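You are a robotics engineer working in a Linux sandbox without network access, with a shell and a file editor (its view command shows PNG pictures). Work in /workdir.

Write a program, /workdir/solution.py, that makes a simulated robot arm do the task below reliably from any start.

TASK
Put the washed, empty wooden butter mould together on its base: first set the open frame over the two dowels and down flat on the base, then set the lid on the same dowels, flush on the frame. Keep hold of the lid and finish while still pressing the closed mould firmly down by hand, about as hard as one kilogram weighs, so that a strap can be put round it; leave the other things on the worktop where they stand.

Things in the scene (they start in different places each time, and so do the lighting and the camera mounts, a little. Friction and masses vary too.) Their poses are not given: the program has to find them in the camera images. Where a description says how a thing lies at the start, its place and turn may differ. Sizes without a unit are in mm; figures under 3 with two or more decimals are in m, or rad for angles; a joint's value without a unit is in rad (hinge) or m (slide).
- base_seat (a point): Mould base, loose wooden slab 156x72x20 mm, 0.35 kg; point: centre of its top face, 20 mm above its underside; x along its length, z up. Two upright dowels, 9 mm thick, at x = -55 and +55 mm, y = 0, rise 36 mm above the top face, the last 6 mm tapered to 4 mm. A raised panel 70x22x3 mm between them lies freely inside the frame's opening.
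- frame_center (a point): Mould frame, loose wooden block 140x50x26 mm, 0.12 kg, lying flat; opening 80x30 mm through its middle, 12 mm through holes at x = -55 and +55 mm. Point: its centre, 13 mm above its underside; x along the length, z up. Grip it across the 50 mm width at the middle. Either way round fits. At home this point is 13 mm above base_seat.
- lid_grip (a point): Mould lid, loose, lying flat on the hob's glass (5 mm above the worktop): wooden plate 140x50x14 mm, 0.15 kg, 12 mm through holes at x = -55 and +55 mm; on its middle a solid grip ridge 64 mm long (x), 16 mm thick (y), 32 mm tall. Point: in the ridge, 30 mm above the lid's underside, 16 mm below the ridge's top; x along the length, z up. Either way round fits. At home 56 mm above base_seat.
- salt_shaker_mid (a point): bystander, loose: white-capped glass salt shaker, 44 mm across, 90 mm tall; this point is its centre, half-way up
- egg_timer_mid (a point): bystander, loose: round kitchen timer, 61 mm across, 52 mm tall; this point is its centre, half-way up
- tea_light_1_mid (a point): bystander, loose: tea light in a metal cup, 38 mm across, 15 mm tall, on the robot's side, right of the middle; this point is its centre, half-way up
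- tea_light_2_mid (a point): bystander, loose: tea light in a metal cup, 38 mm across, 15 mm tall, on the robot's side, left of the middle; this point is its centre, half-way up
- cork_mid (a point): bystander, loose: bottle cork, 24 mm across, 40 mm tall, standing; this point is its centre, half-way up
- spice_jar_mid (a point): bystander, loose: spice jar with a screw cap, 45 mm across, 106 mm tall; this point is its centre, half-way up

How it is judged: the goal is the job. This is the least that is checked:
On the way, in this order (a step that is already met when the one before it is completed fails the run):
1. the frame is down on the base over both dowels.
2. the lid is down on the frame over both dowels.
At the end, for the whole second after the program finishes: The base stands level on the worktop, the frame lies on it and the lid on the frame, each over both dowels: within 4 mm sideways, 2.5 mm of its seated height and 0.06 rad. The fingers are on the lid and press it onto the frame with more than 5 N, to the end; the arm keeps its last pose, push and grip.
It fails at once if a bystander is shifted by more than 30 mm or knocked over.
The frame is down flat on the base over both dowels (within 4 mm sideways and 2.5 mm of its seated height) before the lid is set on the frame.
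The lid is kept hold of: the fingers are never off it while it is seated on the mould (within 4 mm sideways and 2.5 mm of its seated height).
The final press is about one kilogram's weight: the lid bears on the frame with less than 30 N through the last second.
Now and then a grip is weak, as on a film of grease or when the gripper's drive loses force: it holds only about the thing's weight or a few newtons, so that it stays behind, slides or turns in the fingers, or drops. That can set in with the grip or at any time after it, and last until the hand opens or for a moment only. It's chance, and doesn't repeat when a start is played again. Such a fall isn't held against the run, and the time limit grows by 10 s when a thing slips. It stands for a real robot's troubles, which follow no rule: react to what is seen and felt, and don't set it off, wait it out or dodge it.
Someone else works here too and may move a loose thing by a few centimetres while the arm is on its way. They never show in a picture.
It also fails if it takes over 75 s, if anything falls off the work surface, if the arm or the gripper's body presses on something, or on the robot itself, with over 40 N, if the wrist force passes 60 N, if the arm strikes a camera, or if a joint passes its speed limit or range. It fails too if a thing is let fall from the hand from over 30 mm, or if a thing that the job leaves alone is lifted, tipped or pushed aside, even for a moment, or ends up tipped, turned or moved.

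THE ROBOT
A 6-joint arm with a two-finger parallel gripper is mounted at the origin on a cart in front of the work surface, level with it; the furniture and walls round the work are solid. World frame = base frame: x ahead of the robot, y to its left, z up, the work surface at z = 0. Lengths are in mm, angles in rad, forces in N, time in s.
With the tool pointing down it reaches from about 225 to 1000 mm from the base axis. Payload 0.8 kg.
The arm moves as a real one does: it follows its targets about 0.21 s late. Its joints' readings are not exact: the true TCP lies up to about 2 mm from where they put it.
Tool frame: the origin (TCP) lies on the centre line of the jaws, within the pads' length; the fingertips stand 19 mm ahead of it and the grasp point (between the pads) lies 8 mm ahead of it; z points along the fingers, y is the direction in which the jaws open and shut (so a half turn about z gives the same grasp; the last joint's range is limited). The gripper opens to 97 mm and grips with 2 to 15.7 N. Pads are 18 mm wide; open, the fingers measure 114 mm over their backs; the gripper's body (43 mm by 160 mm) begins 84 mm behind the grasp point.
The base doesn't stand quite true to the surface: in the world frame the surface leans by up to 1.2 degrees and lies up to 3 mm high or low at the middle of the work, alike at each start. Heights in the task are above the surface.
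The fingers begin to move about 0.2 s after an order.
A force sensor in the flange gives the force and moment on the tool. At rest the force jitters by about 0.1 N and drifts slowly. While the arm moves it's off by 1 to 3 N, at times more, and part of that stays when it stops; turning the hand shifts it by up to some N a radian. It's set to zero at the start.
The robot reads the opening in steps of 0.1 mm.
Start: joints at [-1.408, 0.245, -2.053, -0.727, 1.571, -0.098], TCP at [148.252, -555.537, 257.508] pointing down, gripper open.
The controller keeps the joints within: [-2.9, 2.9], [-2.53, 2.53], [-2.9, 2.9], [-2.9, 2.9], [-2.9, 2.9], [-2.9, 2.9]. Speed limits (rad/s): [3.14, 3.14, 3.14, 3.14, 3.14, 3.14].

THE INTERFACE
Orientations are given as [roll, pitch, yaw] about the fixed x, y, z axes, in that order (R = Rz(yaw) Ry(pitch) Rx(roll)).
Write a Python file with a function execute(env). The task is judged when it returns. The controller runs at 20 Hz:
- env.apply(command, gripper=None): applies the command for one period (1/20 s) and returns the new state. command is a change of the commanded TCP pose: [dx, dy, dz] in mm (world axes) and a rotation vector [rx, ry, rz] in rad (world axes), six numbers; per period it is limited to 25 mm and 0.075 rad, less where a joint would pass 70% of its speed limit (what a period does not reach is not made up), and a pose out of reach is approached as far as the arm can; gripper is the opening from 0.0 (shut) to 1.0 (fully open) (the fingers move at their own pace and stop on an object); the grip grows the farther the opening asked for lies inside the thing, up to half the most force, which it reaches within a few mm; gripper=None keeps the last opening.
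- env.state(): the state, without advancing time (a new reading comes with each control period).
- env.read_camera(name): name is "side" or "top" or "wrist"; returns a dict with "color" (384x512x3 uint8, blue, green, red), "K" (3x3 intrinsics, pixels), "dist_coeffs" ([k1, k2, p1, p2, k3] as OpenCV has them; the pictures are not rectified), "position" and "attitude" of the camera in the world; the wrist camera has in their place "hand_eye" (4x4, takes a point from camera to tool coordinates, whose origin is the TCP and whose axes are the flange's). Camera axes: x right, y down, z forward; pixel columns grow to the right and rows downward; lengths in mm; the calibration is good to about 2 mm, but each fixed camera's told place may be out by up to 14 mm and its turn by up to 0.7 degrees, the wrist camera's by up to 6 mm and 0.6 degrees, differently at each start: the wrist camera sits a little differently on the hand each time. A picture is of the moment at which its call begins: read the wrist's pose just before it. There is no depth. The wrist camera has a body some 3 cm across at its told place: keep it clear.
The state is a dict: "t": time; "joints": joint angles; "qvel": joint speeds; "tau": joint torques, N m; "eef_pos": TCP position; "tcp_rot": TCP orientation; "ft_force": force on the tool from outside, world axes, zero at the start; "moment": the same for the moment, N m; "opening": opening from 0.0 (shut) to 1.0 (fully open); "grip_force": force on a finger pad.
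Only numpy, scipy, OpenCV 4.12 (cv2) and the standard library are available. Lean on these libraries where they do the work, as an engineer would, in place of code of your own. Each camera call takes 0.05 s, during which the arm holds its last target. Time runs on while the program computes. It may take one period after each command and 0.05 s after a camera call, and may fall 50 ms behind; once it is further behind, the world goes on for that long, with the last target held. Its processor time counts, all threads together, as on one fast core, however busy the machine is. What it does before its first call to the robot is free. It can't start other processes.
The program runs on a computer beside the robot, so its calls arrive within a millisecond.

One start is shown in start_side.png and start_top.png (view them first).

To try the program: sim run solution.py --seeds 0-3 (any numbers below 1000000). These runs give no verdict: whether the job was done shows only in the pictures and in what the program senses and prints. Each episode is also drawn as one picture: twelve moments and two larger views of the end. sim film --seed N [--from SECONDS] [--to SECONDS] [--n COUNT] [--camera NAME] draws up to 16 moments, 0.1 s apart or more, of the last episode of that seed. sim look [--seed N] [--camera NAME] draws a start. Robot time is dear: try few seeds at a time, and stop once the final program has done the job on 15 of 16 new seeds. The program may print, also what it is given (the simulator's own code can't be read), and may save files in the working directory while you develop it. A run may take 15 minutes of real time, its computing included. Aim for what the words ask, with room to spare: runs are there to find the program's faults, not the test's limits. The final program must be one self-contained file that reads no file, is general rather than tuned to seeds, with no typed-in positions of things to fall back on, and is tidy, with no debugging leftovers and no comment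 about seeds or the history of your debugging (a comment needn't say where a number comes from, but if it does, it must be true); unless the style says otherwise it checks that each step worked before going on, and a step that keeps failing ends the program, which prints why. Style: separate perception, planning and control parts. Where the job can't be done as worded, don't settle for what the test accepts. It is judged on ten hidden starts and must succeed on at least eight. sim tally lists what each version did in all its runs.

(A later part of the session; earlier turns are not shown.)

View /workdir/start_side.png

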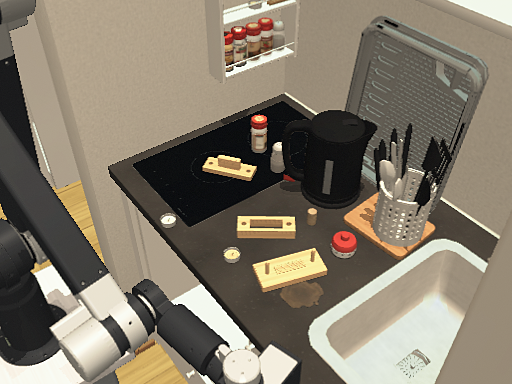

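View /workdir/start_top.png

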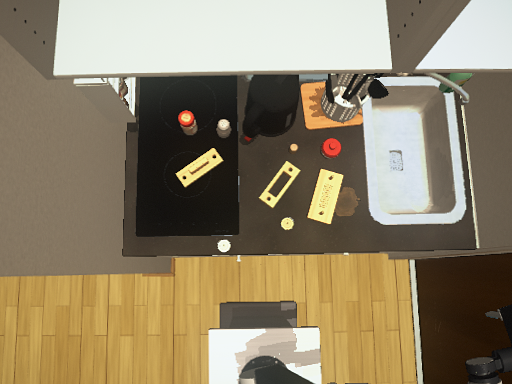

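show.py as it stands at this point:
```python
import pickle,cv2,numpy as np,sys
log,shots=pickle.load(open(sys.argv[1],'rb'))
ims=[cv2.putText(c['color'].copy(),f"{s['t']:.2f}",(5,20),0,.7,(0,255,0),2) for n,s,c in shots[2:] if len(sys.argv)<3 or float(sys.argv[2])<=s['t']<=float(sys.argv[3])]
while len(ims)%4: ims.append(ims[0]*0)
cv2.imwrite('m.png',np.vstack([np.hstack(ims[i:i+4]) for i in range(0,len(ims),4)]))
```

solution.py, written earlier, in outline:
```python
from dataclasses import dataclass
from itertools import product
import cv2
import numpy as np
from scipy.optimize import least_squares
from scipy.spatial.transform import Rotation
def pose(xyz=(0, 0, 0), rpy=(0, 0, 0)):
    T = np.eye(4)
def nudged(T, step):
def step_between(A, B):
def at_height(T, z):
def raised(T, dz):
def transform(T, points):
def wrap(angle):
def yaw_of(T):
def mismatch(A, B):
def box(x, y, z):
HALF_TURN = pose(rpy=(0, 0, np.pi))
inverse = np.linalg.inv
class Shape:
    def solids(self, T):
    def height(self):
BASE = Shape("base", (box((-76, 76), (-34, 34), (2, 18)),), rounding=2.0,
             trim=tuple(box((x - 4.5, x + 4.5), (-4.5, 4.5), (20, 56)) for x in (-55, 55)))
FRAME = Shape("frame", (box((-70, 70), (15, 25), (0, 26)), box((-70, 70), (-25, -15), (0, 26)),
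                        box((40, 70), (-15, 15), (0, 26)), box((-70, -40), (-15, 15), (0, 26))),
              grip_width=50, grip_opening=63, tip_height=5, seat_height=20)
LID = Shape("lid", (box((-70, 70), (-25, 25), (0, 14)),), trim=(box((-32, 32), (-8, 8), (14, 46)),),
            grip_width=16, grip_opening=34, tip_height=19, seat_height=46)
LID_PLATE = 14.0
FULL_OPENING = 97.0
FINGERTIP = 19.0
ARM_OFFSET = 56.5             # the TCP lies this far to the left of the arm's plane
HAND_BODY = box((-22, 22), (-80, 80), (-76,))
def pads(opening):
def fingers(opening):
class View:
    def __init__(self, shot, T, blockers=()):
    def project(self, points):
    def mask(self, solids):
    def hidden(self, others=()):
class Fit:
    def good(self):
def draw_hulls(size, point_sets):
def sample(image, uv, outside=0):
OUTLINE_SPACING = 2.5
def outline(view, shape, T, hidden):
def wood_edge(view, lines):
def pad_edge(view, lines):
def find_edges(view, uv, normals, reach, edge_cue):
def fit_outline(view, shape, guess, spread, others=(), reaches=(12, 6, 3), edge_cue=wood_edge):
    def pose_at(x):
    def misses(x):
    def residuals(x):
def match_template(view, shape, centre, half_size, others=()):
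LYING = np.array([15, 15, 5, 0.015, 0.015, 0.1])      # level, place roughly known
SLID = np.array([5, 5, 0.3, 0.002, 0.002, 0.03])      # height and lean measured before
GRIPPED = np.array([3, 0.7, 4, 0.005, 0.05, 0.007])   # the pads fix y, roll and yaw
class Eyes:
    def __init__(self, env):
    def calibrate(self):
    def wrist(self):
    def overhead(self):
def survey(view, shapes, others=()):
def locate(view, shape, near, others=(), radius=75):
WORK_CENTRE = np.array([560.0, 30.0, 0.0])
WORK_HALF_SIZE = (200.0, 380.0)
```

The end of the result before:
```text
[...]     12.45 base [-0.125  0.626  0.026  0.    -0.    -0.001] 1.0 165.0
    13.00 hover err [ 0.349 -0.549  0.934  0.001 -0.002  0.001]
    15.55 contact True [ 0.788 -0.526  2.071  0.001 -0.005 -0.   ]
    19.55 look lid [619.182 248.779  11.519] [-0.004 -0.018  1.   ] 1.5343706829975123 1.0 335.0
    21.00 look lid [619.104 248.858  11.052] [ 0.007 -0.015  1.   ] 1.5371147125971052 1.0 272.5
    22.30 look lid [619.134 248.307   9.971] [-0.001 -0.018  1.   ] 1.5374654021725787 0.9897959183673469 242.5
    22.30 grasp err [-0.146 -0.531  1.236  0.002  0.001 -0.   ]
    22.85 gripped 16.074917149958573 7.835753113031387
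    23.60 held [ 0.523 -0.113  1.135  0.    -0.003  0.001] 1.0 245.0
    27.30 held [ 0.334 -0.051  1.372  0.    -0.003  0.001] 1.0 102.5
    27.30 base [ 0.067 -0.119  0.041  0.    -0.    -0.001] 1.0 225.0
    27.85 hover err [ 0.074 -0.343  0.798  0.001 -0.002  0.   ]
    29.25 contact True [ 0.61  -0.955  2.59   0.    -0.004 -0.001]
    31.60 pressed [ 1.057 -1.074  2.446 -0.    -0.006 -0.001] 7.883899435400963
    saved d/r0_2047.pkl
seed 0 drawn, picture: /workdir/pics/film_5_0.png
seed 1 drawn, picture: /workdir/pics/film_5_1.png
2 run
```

```bash
cd /workdir; python3 show.py d/r0_2047.pkl; cat > tr.py <<'E'
import pickle,numpy as np,sys
np.set_printoptions(precision=2,suppress=True,linewidth=150)
log,shots=pickle.load(open(sys.argv[1],'rb'));z=log[0][0]['eef_pos'][2]
for i,(s,c,g) in enumerate(log):
    z+=c[2]
    if float(sys.argv[2])<=s['t']<=float(sys.argv[3]) and i%int(sys.argv[4])==0: print(f"{s['t']:.2f} {z:.2f}",s['eef_pos'],s['ft_force'],f"{g*97:.1f} {s['opening']*97:.1f} {s['grip_force']:.1f}")
E
python3 tr.py d/r1_2046.pkl 30.8 38 2; python3 tr.py d/r0_2047.pkl 14 16.5 2;python3 tr.py d/r0_2047.pkl 8 9.5 1
```

View /workdir/m.png

View /workdir/pics/film_5_1.png

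```text
30.80 89.36 [ 445.56 -224.57   90.92] [ -5.68 -14.05  -1.95] 0.0 16.1 7.8
30.90 89.36 [ 445.62 -224.61   90.38] [ -5.57 -14.28  -1.4 ] 0.0 16.1 7.8
31.00 88.36 [ 445.71 -224.67   90.27] [ -5.72 -14.39  -1.32] 0.0 16.1 7.8
31.10 87.36 [ 445.78 -224.72   89.94] [ -5.78 -14.21  -1.12] 0.0 16.1 7.8
31.20 86.36 [ 445.76 -224.7    89.14] [ -5.33 -14.08  -1.67] 0.0 16.1 7.8
31.30 85.36 [ 445.71 -224.67   88.15] [ -5.25 -13.94  -2.03] 0.0 16.1 7.8
31.40 84.36 [ 445.7  -224.66   87.14] [ -5.43 -14.21  -1.94] 0.0 16.1 7.8
31.50 83.36 [ 445.83 -224.76   86.3 ] [ -5.97 -14.34   0.  ] 0.0 16.1 7.9
31.60 86.14 [ 446.3  -225.02   86.  ] [ -6.61 -13.12   5.8 ] 0.0 16.1 7.9
31.75 86.14 [ 446.42 -225.11   85.94] [ -7.43 -12.44   7.89] 15.4 16.2 7.9
31.85 86.14 [ 446.43 -225.11   85.94] [ -7.36 -12.35   8.17] 15.4 16.2 7.9
31.95 86.14 [ 446.42 -225.11   85.93] [ -6.89 -12.91   9.02] 15.4 16.2 7.9
32.05 86.14 [ 446.42 -225.11   85.93] [ -6.54 -13.34   9.32] 15.4 16.2 7.9
32.15 86.19 [ 446.42 -225.11   85.93] [ -6.18 -13.33   9.7 ] 15.4 16.2 7.9
32.25 86.26 [ 446.42 -225.11   85.92] [ -6.16 -13.33   9.58] 15.4 16.2 7.9
32.35 86.33 [ 446.42 -225.11   85.92] [ -6.49 -13.24   9.68] 15.4 16.2 7.9
32.45 86.40 [ 446.42 -225.11   85.92] [ -5.96 -13.53   9.72] 15.4 16.2 7.9
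32.55 86.47 [ 446.42 -225.11   85.92] [ -5.72 -13.86   9.51] 15.4 16.2 7.9
32.65 86.54 [ 446.41 -225.11   85.91] [ -5.57 -13.98   9.87] 15.4 16.2 7.9
32.75 86.62 [ 446.42 -225.11   85.91] [ -5.36 -14.02  10.11] 15.4 16.2 7.9
32.85 86.71 [ 446.41 -225.1    85.91] [ -5.76 -14.18  10.28] 15.4 16.2 7.9
32.95 86.81 [ 446.41 -225.1    85.91] [ -5.14 -14.06  10.36] 15.4 16.2 7.9
33.05 86.93 [ 446.41 -225.1    85.91] [ -5.14 -14.12  10.93] 15.4 16.2 7.9
33.15 87.06 [ 446.41 -225.1    85.91] [ -4.92 -14.26  11.2 ] 15.4 16.2 7.9
33.25 87.21 [ 446.41 -225.1    85.91] [ -4.82 -14.29  11.51] 15.4 16.2 7.9
33.35 87.37 [ 446.41 -225.1    85.9 ] [ -4.09 -14.76  11.15] 15.4 16.2 7.9
33.45 87.52 [ 446.41 -225.1    85.9 ] [ -4.29 -14.61  11.78] 15.4 16.2 7.9
33.55 87.70 [ 446.34 -225.09   85.94] [ -3.17 -15.84   8.86] 15.4 16.1 7.9
33.65 87.71 [ 446.16 -224.98   85.93] [ -3.52 -15.54   8.05] 15.4 16.1 7.8
33.75 87.70 [ 446.09 -224.94   85.93] [ -3.54 -15.81   7.53] 15.4 16.1 7.8
33.85 87.66 [ 446.07 -224.93   85.94] [ -3.8  -15.75   7.55] 0.0 16.1 7.8
33.95 87.62 [ 446.07 -224.92   85.93] [ -3.77 -15.63   7.67] 0.0 16.1 7.8
34.05 87.60 [ 446.07 -224.92   85.93] [ -3.82 -15.67   7.7 ] 0.0 16.1 7.8
34.15 87.56 [ 446.07 -224.93   85.93] [ -3.4  -15.6    7.63] 0.0 16.1 7.8
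34.25 87.52 [ 446.07 -224.92   85.93] [ -3.8  -15.77   7.75] 0.0 16.1 7.8
34.35 87.49 [ 446.06 -224.92   85.93] [ -3.47 -15.69   7.61] 0.0 16.1 7.8
34.45 87.46 [ 446.06 -224.93   85.93] [ -3.81 -15.79   7.6 ] 0.0 16.1 7.8
34.55 87.43 [ 446.07 -224.93   85.93] [ -3.65 -15.71   7.64] 0.0 16.1 7.8
34.65 87.39 [ 446.06 -224.93   85.93] [ -3.64 -15.8    7.78] 0.0 16.1 7.8
34.75 87.37 [ 446.06 -224.92   85.93] [ -3.57 -15.62   7.6 ] 0.0 16.1 7.8
34.85 87.37 [ 446.07 -224.93   85.93] [ -3.54 -15.67   7.51] 0.0 16.1 7.8
34.95 87.37 [ 446.06 -224.92   85.93] [ -3.61 -15.73   7.66] 0.0 16.1 7.8
35.05 87.37 [ 446.07 -224.93   85.93] [ -3.67 -15.71   7.58] 0.0 16.1 7.8
35.15 87.37 [ 446.07 -224.92   85.93] [ -3.66 -15.64   7.59] 0.0 16.1 7.8
35.25 87.37 [ 446.07 -224.92   85.93] [ -3.82 -15.66   7.96] 0.0 16.1 7.8
35.35 87.37 [ 446.07 -224.93   85.93] [ -3.67 -15.69   7.91] 0.0 16.1 7.8
35.45 87.37 [ 446.07 -224.93   85.93] [ -3.76 -15.58   7.73] 0.0 16.1 7.8
35.55 87.37 [ 446.07 -224.92   85.93] [ -3.77 -15.61   7.72] 0.0 16.1 7.8
35.65 87.37 [ 446.07 -224.92   85.93] [ -3.77 -15.81   7.68] 0.0 16.1 7.8
35.75 87.37 [ 446.06 -224.92   85.93] [ -3.74 -15.82   7.44] 0.0 16.1 7.8
35.85 87.37 [ 446.07 -224.92   85.93] [ -3.65 -15.83   7.64] 0.0 16.1 7.8
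35.95 87.37 [ 446.07 -224.92   85.93] [ -3.72 -15.62   7.77] 0.0 16.1 7.8
36.05 87.37 [ 446.07 -224.93   85.93] [ -3.69 -15.92   7.56] 0.0 16.1 7.8
36.15 87.37 [ 446.07 -224.92   85.93] [ -3.93 -15.78   7.79] 0.0 16.1 7.8
36.25 87.37 [ 446.07 -224.92   85.93] [ -3.6  -15.77   7.82] 0.0 16.1 7.8
14.00 62.76 [590.46 -87.15  69.36] [-0.27  8.88 -0.79] 0.0 50.1 7.8
14.10 60.31 [589.8  -86.99  66.53] [-0.71  9.32 -0.75] 0.0 50.1 7.8
14.20 57.86 [589.42 -86.89  63.87] [ 0.17  9.27 -0.4 ] 0.0 50.1 7.9
14.30 55.41 [589.23 -86.84  61.32] [-0.71  8.92 -1.04] 0.0 50.1 7.8
14.40 52.96 [589.11 -86.82  58.81] [-0.92  9.11 -0.7 ] 0.0 50.1 7.8
14.50 50.51 [589.05 -86.8   56.33] [-0.98  9.74 -1.75] 0.0 50.1 7.8
14.60 49.28 [589.01 -86.79  53.86] [ 0.07  9.62 -1.29] 0.0 50.1 7.8
14.70 49.28 [588.89 -86.76  51.65] [ 0.09  9.17 -0.95] 0.0 50.1 7.9
14.80 49.28 [588.85 -86.75  50.56] [-0.35  9.07 -1.01] 0.0 50.1 7.9
14.90 48.78 [588.9  -86.77  50.27] [-0.45  9.41 -0.98] 0.0 50.1 7.8
15.00 47.78 [588.98 -86.79  50.1 ] [-0.29  8.89 -0.76] 0.0 50.1 7.8
15.10 46.78 [588.99 -86.78  49.5 ] [-0.63  8.26 -0.55] 0.0 50.1 7.9
15.20 45.78 [588.94 -86.78  48.57] [-0.41  8.59 -1.25] 0.0 50.1 7.8
15.30 44.78 [588.9  -86.76  47.55] [-0.84  9.29 -1.53] 0.0 50.1 7.8
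15.40 43.78 [588.88 -86.76  46.54] [-0.31  8.95 -0.48] 0.0 50.1 7.8
15.50 42.78 [589.43 -86.85  46.36] [-1.52  8.87  6.46] 0.0 50.1 7.9
15.65 46.36 [589.69 -86.93  46.29] [-2.05  8.96  7.78] 63.0 50.2 7.9
15.75 46.36 [589.69 -86.93  46.29] [-2.35  9.06  7.79] 63.0 50.2 7.9
15.85 46.36 [589.21 -86.83  45.86] [-0.45  8.83  0.47] 63.0 53.4 0.0
15.95 46.36 [588.83 -86.75  45.54] [-0.9   8.69  0.15] 63.0 61.6 0.0
16.05 46.36 [588.6  -86.69  45.36] [-1.07  8.75  0.22] 63.0 62.8 0.0
16.15 46.36 [588.46 -86.66  45.26] [-0.73  8.61  0.3 ] 63.0 63.0 0.0
16.25 47.64 [588.38 -86.63  45.19] [-1.01  8.58  0.29] 63.0 63.0 0.0
16.35 56.40 [588.11 -86.57  45.22] [-1.05  8.38 -0.06] 63.0 63.0 0.0
16.45 70.12 [588.01 -86.55  48.91] [-0.16  9.38 -0.65] 63.0 63.0 0.0
8.00 25.13 [ 468.4  -189.52   30.06] [1.94 2.53 0.74] 63.0 63.0 0.0
8.05 25.13 [ 468.17 -189.4    28.27] [ 1.23  2.93 -0.04] 63.0 63.0 0.0
8.10 25.13 [ 468.04 -189.33   27.06] [1.52 2.51 0.64] 63.0 63.0 0.0
8.15 25.13 [ 467.99 -189.31   26.35] [2.04 2.59 0.64] 63.0 63.0 0.0
8.20 25.13 [ 468.01 -189.31   25.99] [2.14 2.96 0.28] 63.0 63.0 0.0
8.30 25.13 [ 468.09 -189.35   25.76] [1.75 2.57 0.67] 0.0 63.0 0.0
8.35 25.13 [ 468.11 -189.36   25.72] [1.79 2.43 0.49] 0.0 63.0 0.0
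8.40 25.13 [ 468.13 -189.37   25.7 ] [2.   2.51 0.6 ] 0.0 63.0 0.0
8.45 25.13 [ 468.13 -189.37   25.67] [1.93 2.64 0.31] 0.0 63.0 0.0
8.50 25.13 [ 468.13 -189.37   25.63] [2.09 2.57 0.61] 0.0 59.7 0.0
8.55 25.13 [ 468.12 -189.37   25.6 ] [1.81 2.66 0.7 ] 0.0 53.8 0.0
8.60 25.13 [ 468.17 -189.29   25.59] [1.27 3.   1.32] 0.0 50.1 7.9
8.65 25.13 [ 468.17 -189.29   25.59] [1.47 2.69 1.  ] 0.0 50.1 7.9
8.70 25.13 [ 468.17 -189.3    25.59] [1.33 2.75 1.16] 0.0 50.1 7.9
8.75 25.13 [ 468.17 -189.29   25.59] [1.34 2.76 1.36] 0.0 50.1 7.9
8.80 25.96 [ 468.41 -189.43   25.65] [ 1.49  2.58 -0.98] 0.0 50.1 7.8
8.85 28.11 [ 468.7  -189.59   25.75] [ 1.67  2.46 -0.6 ] 0.0 50.1 7.8
8.90 31.04 [ 468.9  -189.69   25.83] [ 1.43  2.47 -0.44] 0.0 50.1 7.8
8.95 34.23 [ 468.94 -189.72   25.83] [ 1.53  2.46 -0.49] 0.0 50.1 7.8
9.00 37.16 [ 468.52 -189.51   25.61] [1.95 1.94 0.14] 0.0 50.1 7.9
9.05 39.30 [ 468.   -189.21   26.35] [ 2.15  2.58 -2.01] 0.0 50.1 7.8
9.10 40.13 [ 468.15 -189.29   28.65] [ 1.55  1.82 -1.71] 0.0 50.1 7.8
9.15 40.13 [ 468.64 -189.55   31.71] [ 2.13  2.21 -0.54] 0.0 50.1 7.8
9.20 40.13 [ 469.18 -189.85   34.7 ] [ 2.31  2.79 -0.49] 0.0 50.1 7.8
9.25 40.13 [ 469.61 -190.08   37.06] [ 2.28  2.86 -1.  ] 0.0 50.1 7.8
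9.30 40.13 [ 469.86 -190.22   38.66] [ 1.93  3.32 -1.22] 0.0 50.1 7.8
9.35 40.13 [ 469.99 -190.3    39.63] [ 1.5   2.57 -1.09] 0.0 50.1 7.8
9.40 40.13 [ 470.04 -190.32   40.18] [ 1.49  2.69 -1.7 ] 0.0 50.1 7.8
9.45 40.13 [ 470.05 -190.32   40.49] [ 1.64  2.4  -1.34] 0.0 50.1 7.8
9.50 40.13 [ 470.05 -190.32   40.67] [ 1.87  2.45 -1.55] 0.0 50.1 7.8
```

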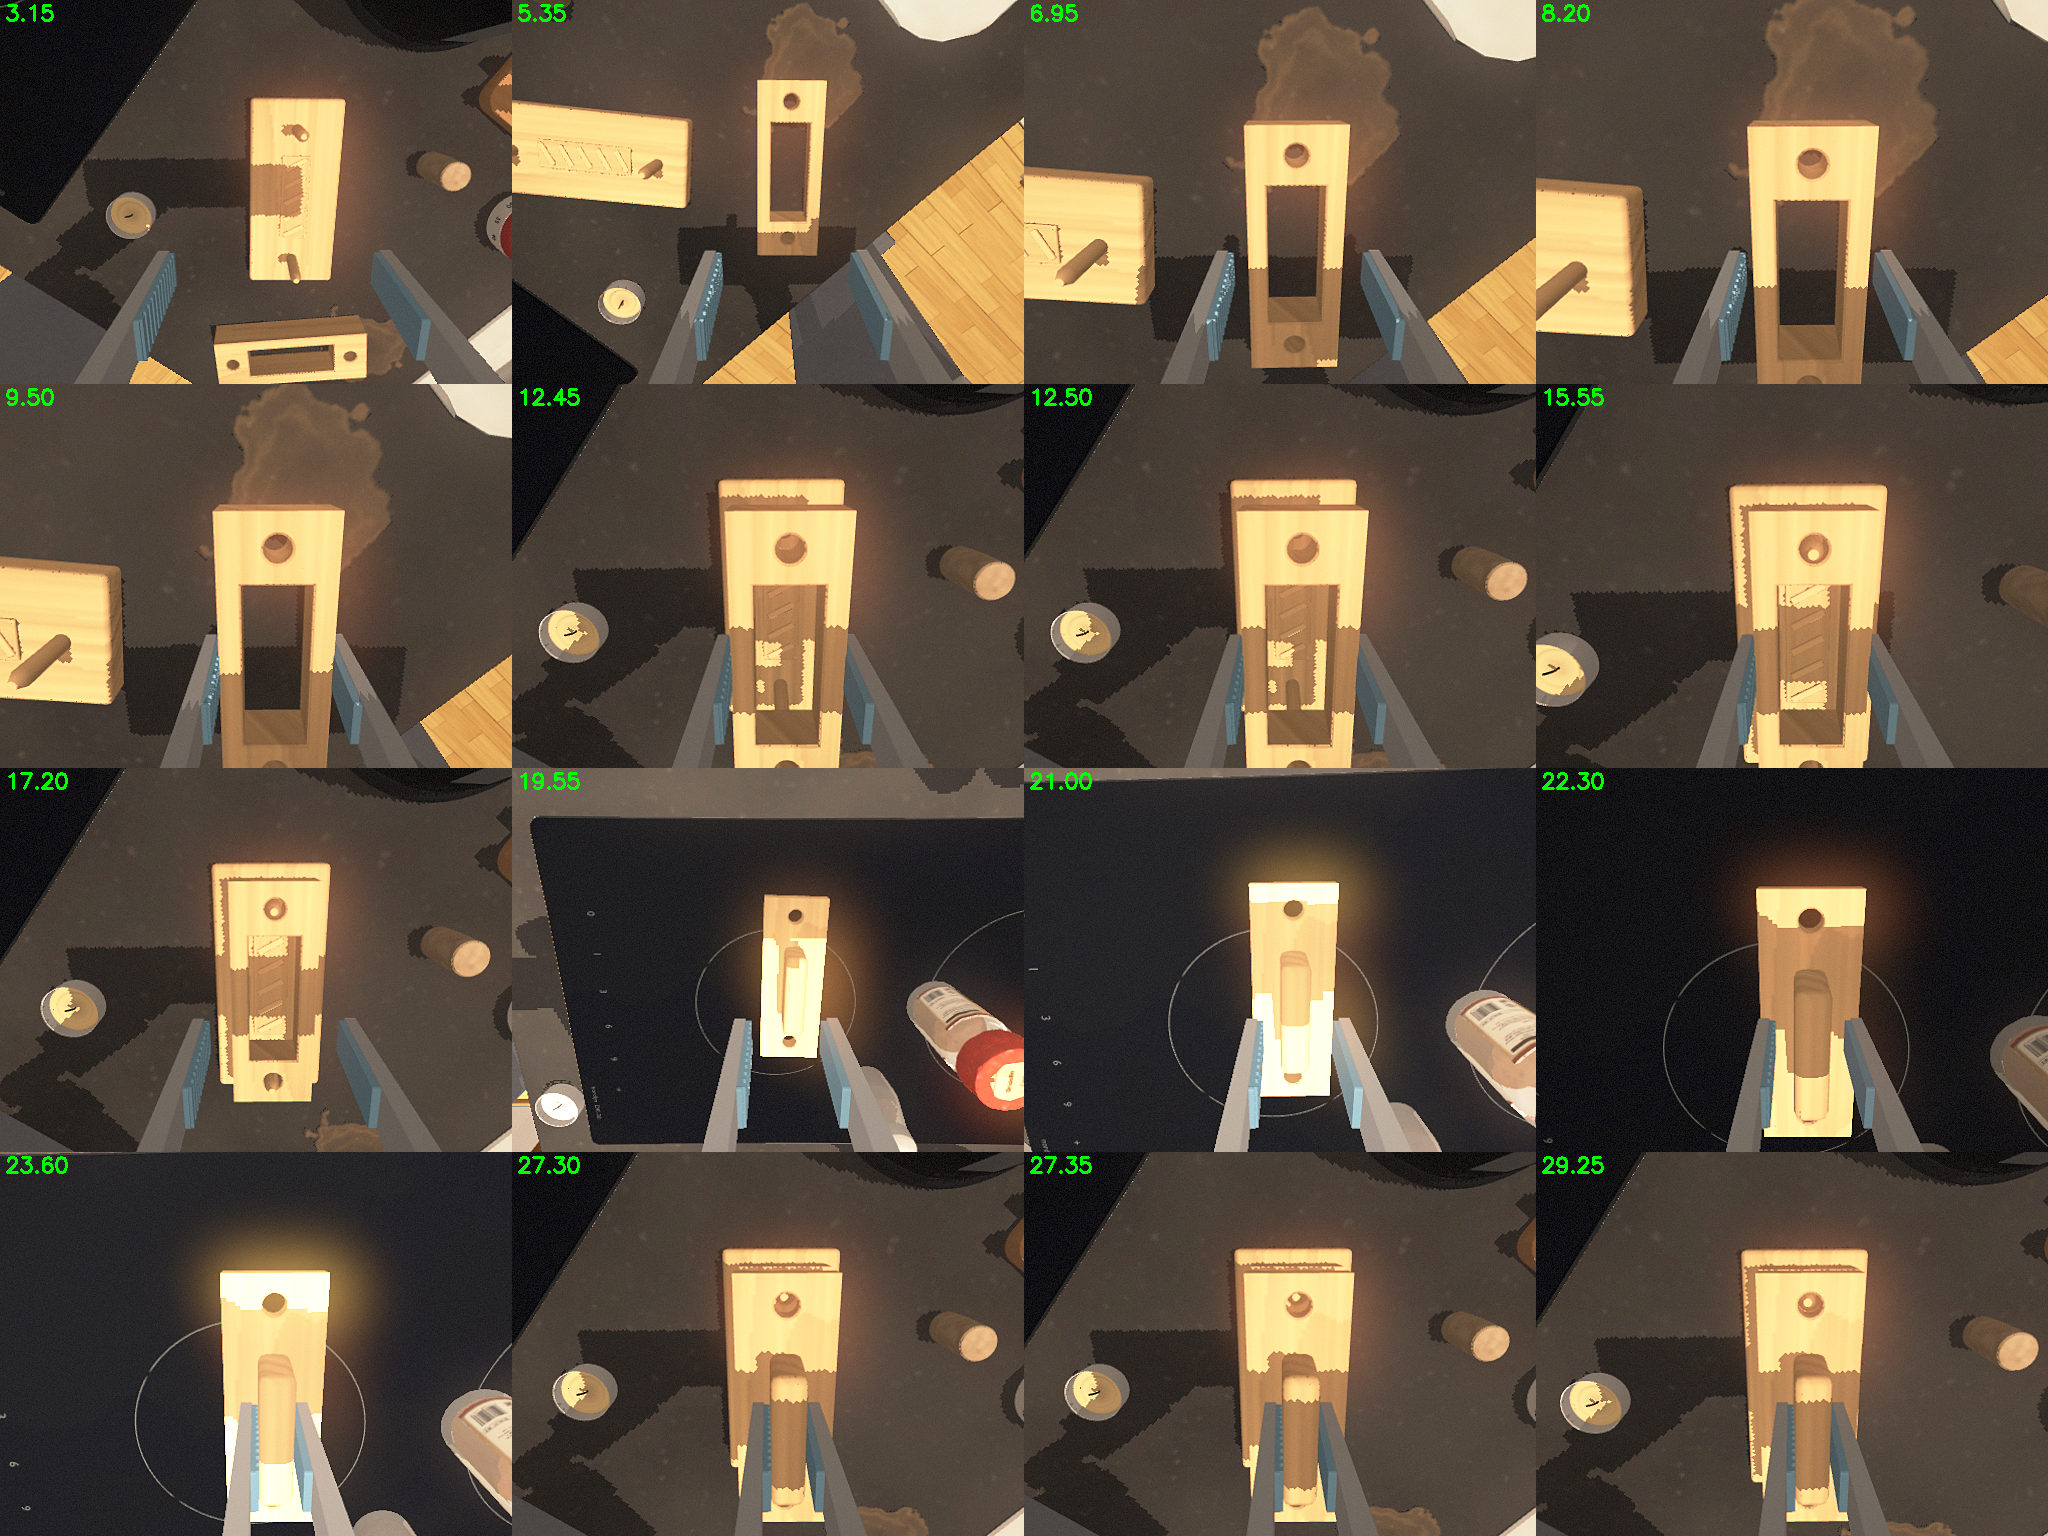

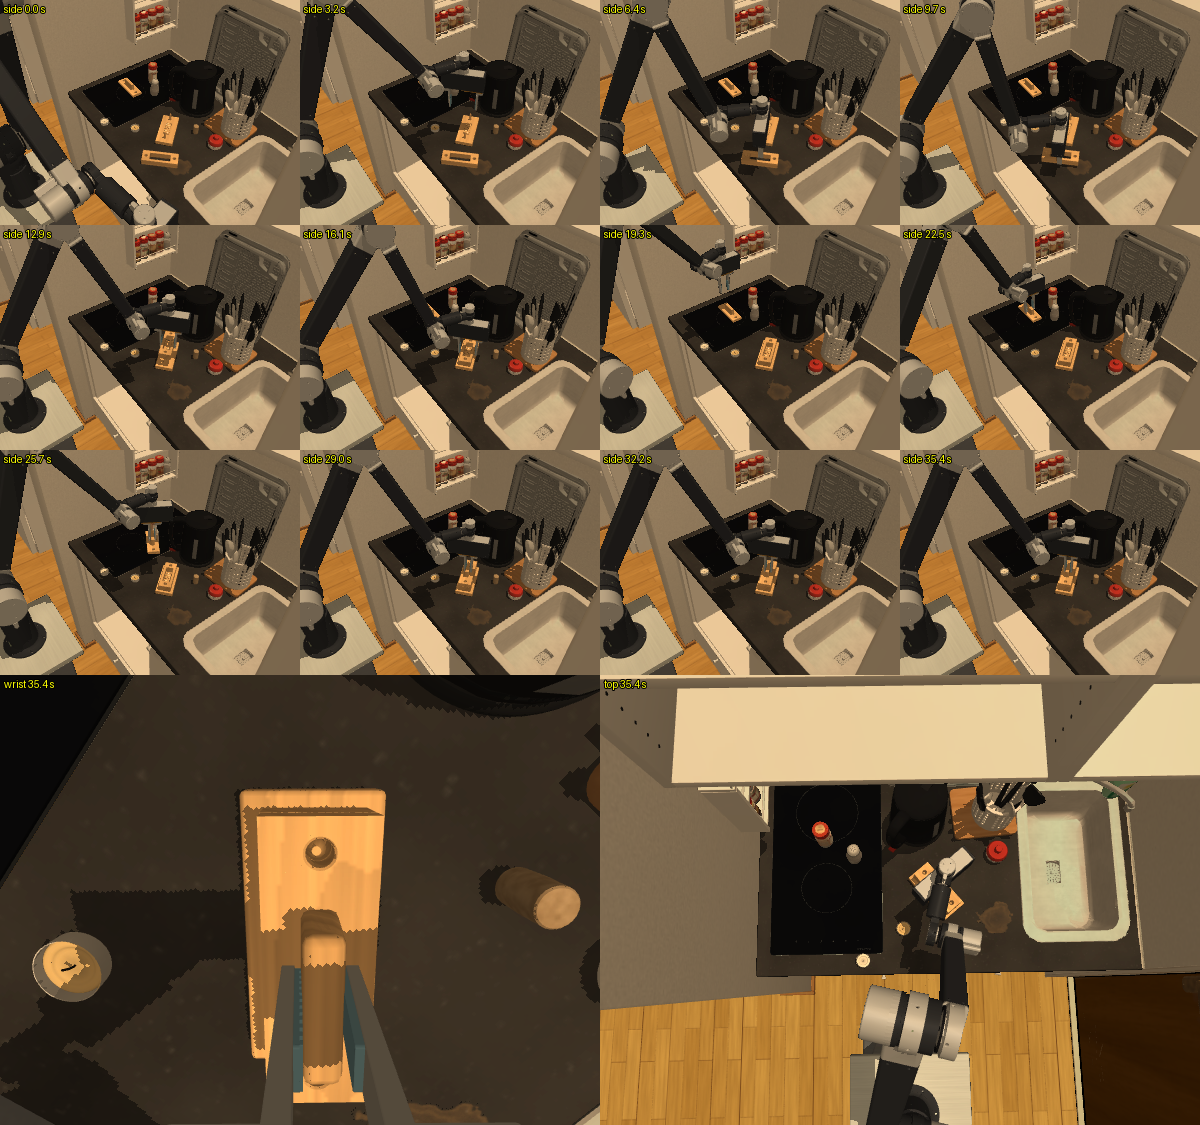

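```bash
cd /workdir; cat > t4.py <<'E'
from solution import *
import pickle
log,shots,d=pickle.load(open('d/p1.pkl','rb'))
H=nudged(shots[0][2]['hand_eye'],np.array([3.66,-3.25,2.7,-.011,.002,.001]))
vs=[View(c,pose(s['eef_pos'],s['tcp_rot'])@H) for t,s,c in (shots[9],shots[11])]
for i in(1,2):
    c=shots[i][2];v=View(c,pose(c['position'],c['attitude']))
    # register on the frame
    f=fit_outline(v,FRAME,pose((586.7,-101.3,1),(0,0,2.075)),np.array([20,20,.1,.001,.001,.02]),reaches=(10,5,3));print(f.pose[:3,3],f.share)
    v.T[:3,3]-=f.pose[:3,3]-(586.7,-101.3,1);vs.append(v)
ims=[]
for k,v in enumerate(vs):
    im=(255*(v.image/255)**.5).astype('u1');S=2 if k<2 else 5
    im=cv2.resize(im,None,fx=S,fy=S,interpolation=cv2.INTER_CUBIC)
    a=np.linspace(0,6.283,60)
    for z,r,col in((0,78,(0,255,0)),(100,70,(0,255,255)),(160,63,(0,0,255)),(200,58,(255,0,0))):
        P=np.c_[800+r*np.cos(a),-48+r*np.sin(a),z+0*a];cv2.polylines(im,[((v.project(P)[0]+.5)*S).astype('i4')],0,col,1)
    for z in(30,100,160,200): cv2.circle(im,tuple(((v.project(np.array([[715,40.,z]]))[0][0]+.5)*S).astype(int)),4,(255,0,255),-1)
    ims.append([im[:700,:700],im[:700,:700],im[250:950,950:1650],im[450:1150,1300:2000]][k])
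cv2.imwrite('m.png',np.vstack([np.hstack(ims[:2]),np.hstack(ims[2:])]))
E
python3 t4.py
```

View /workdir/m.png

```text
[ 594.28202483 -100.86639468    0.9996094 ] 1.0
[ 572.72778591 -100.71733495    0.99535879] 0.9404761904761905
```

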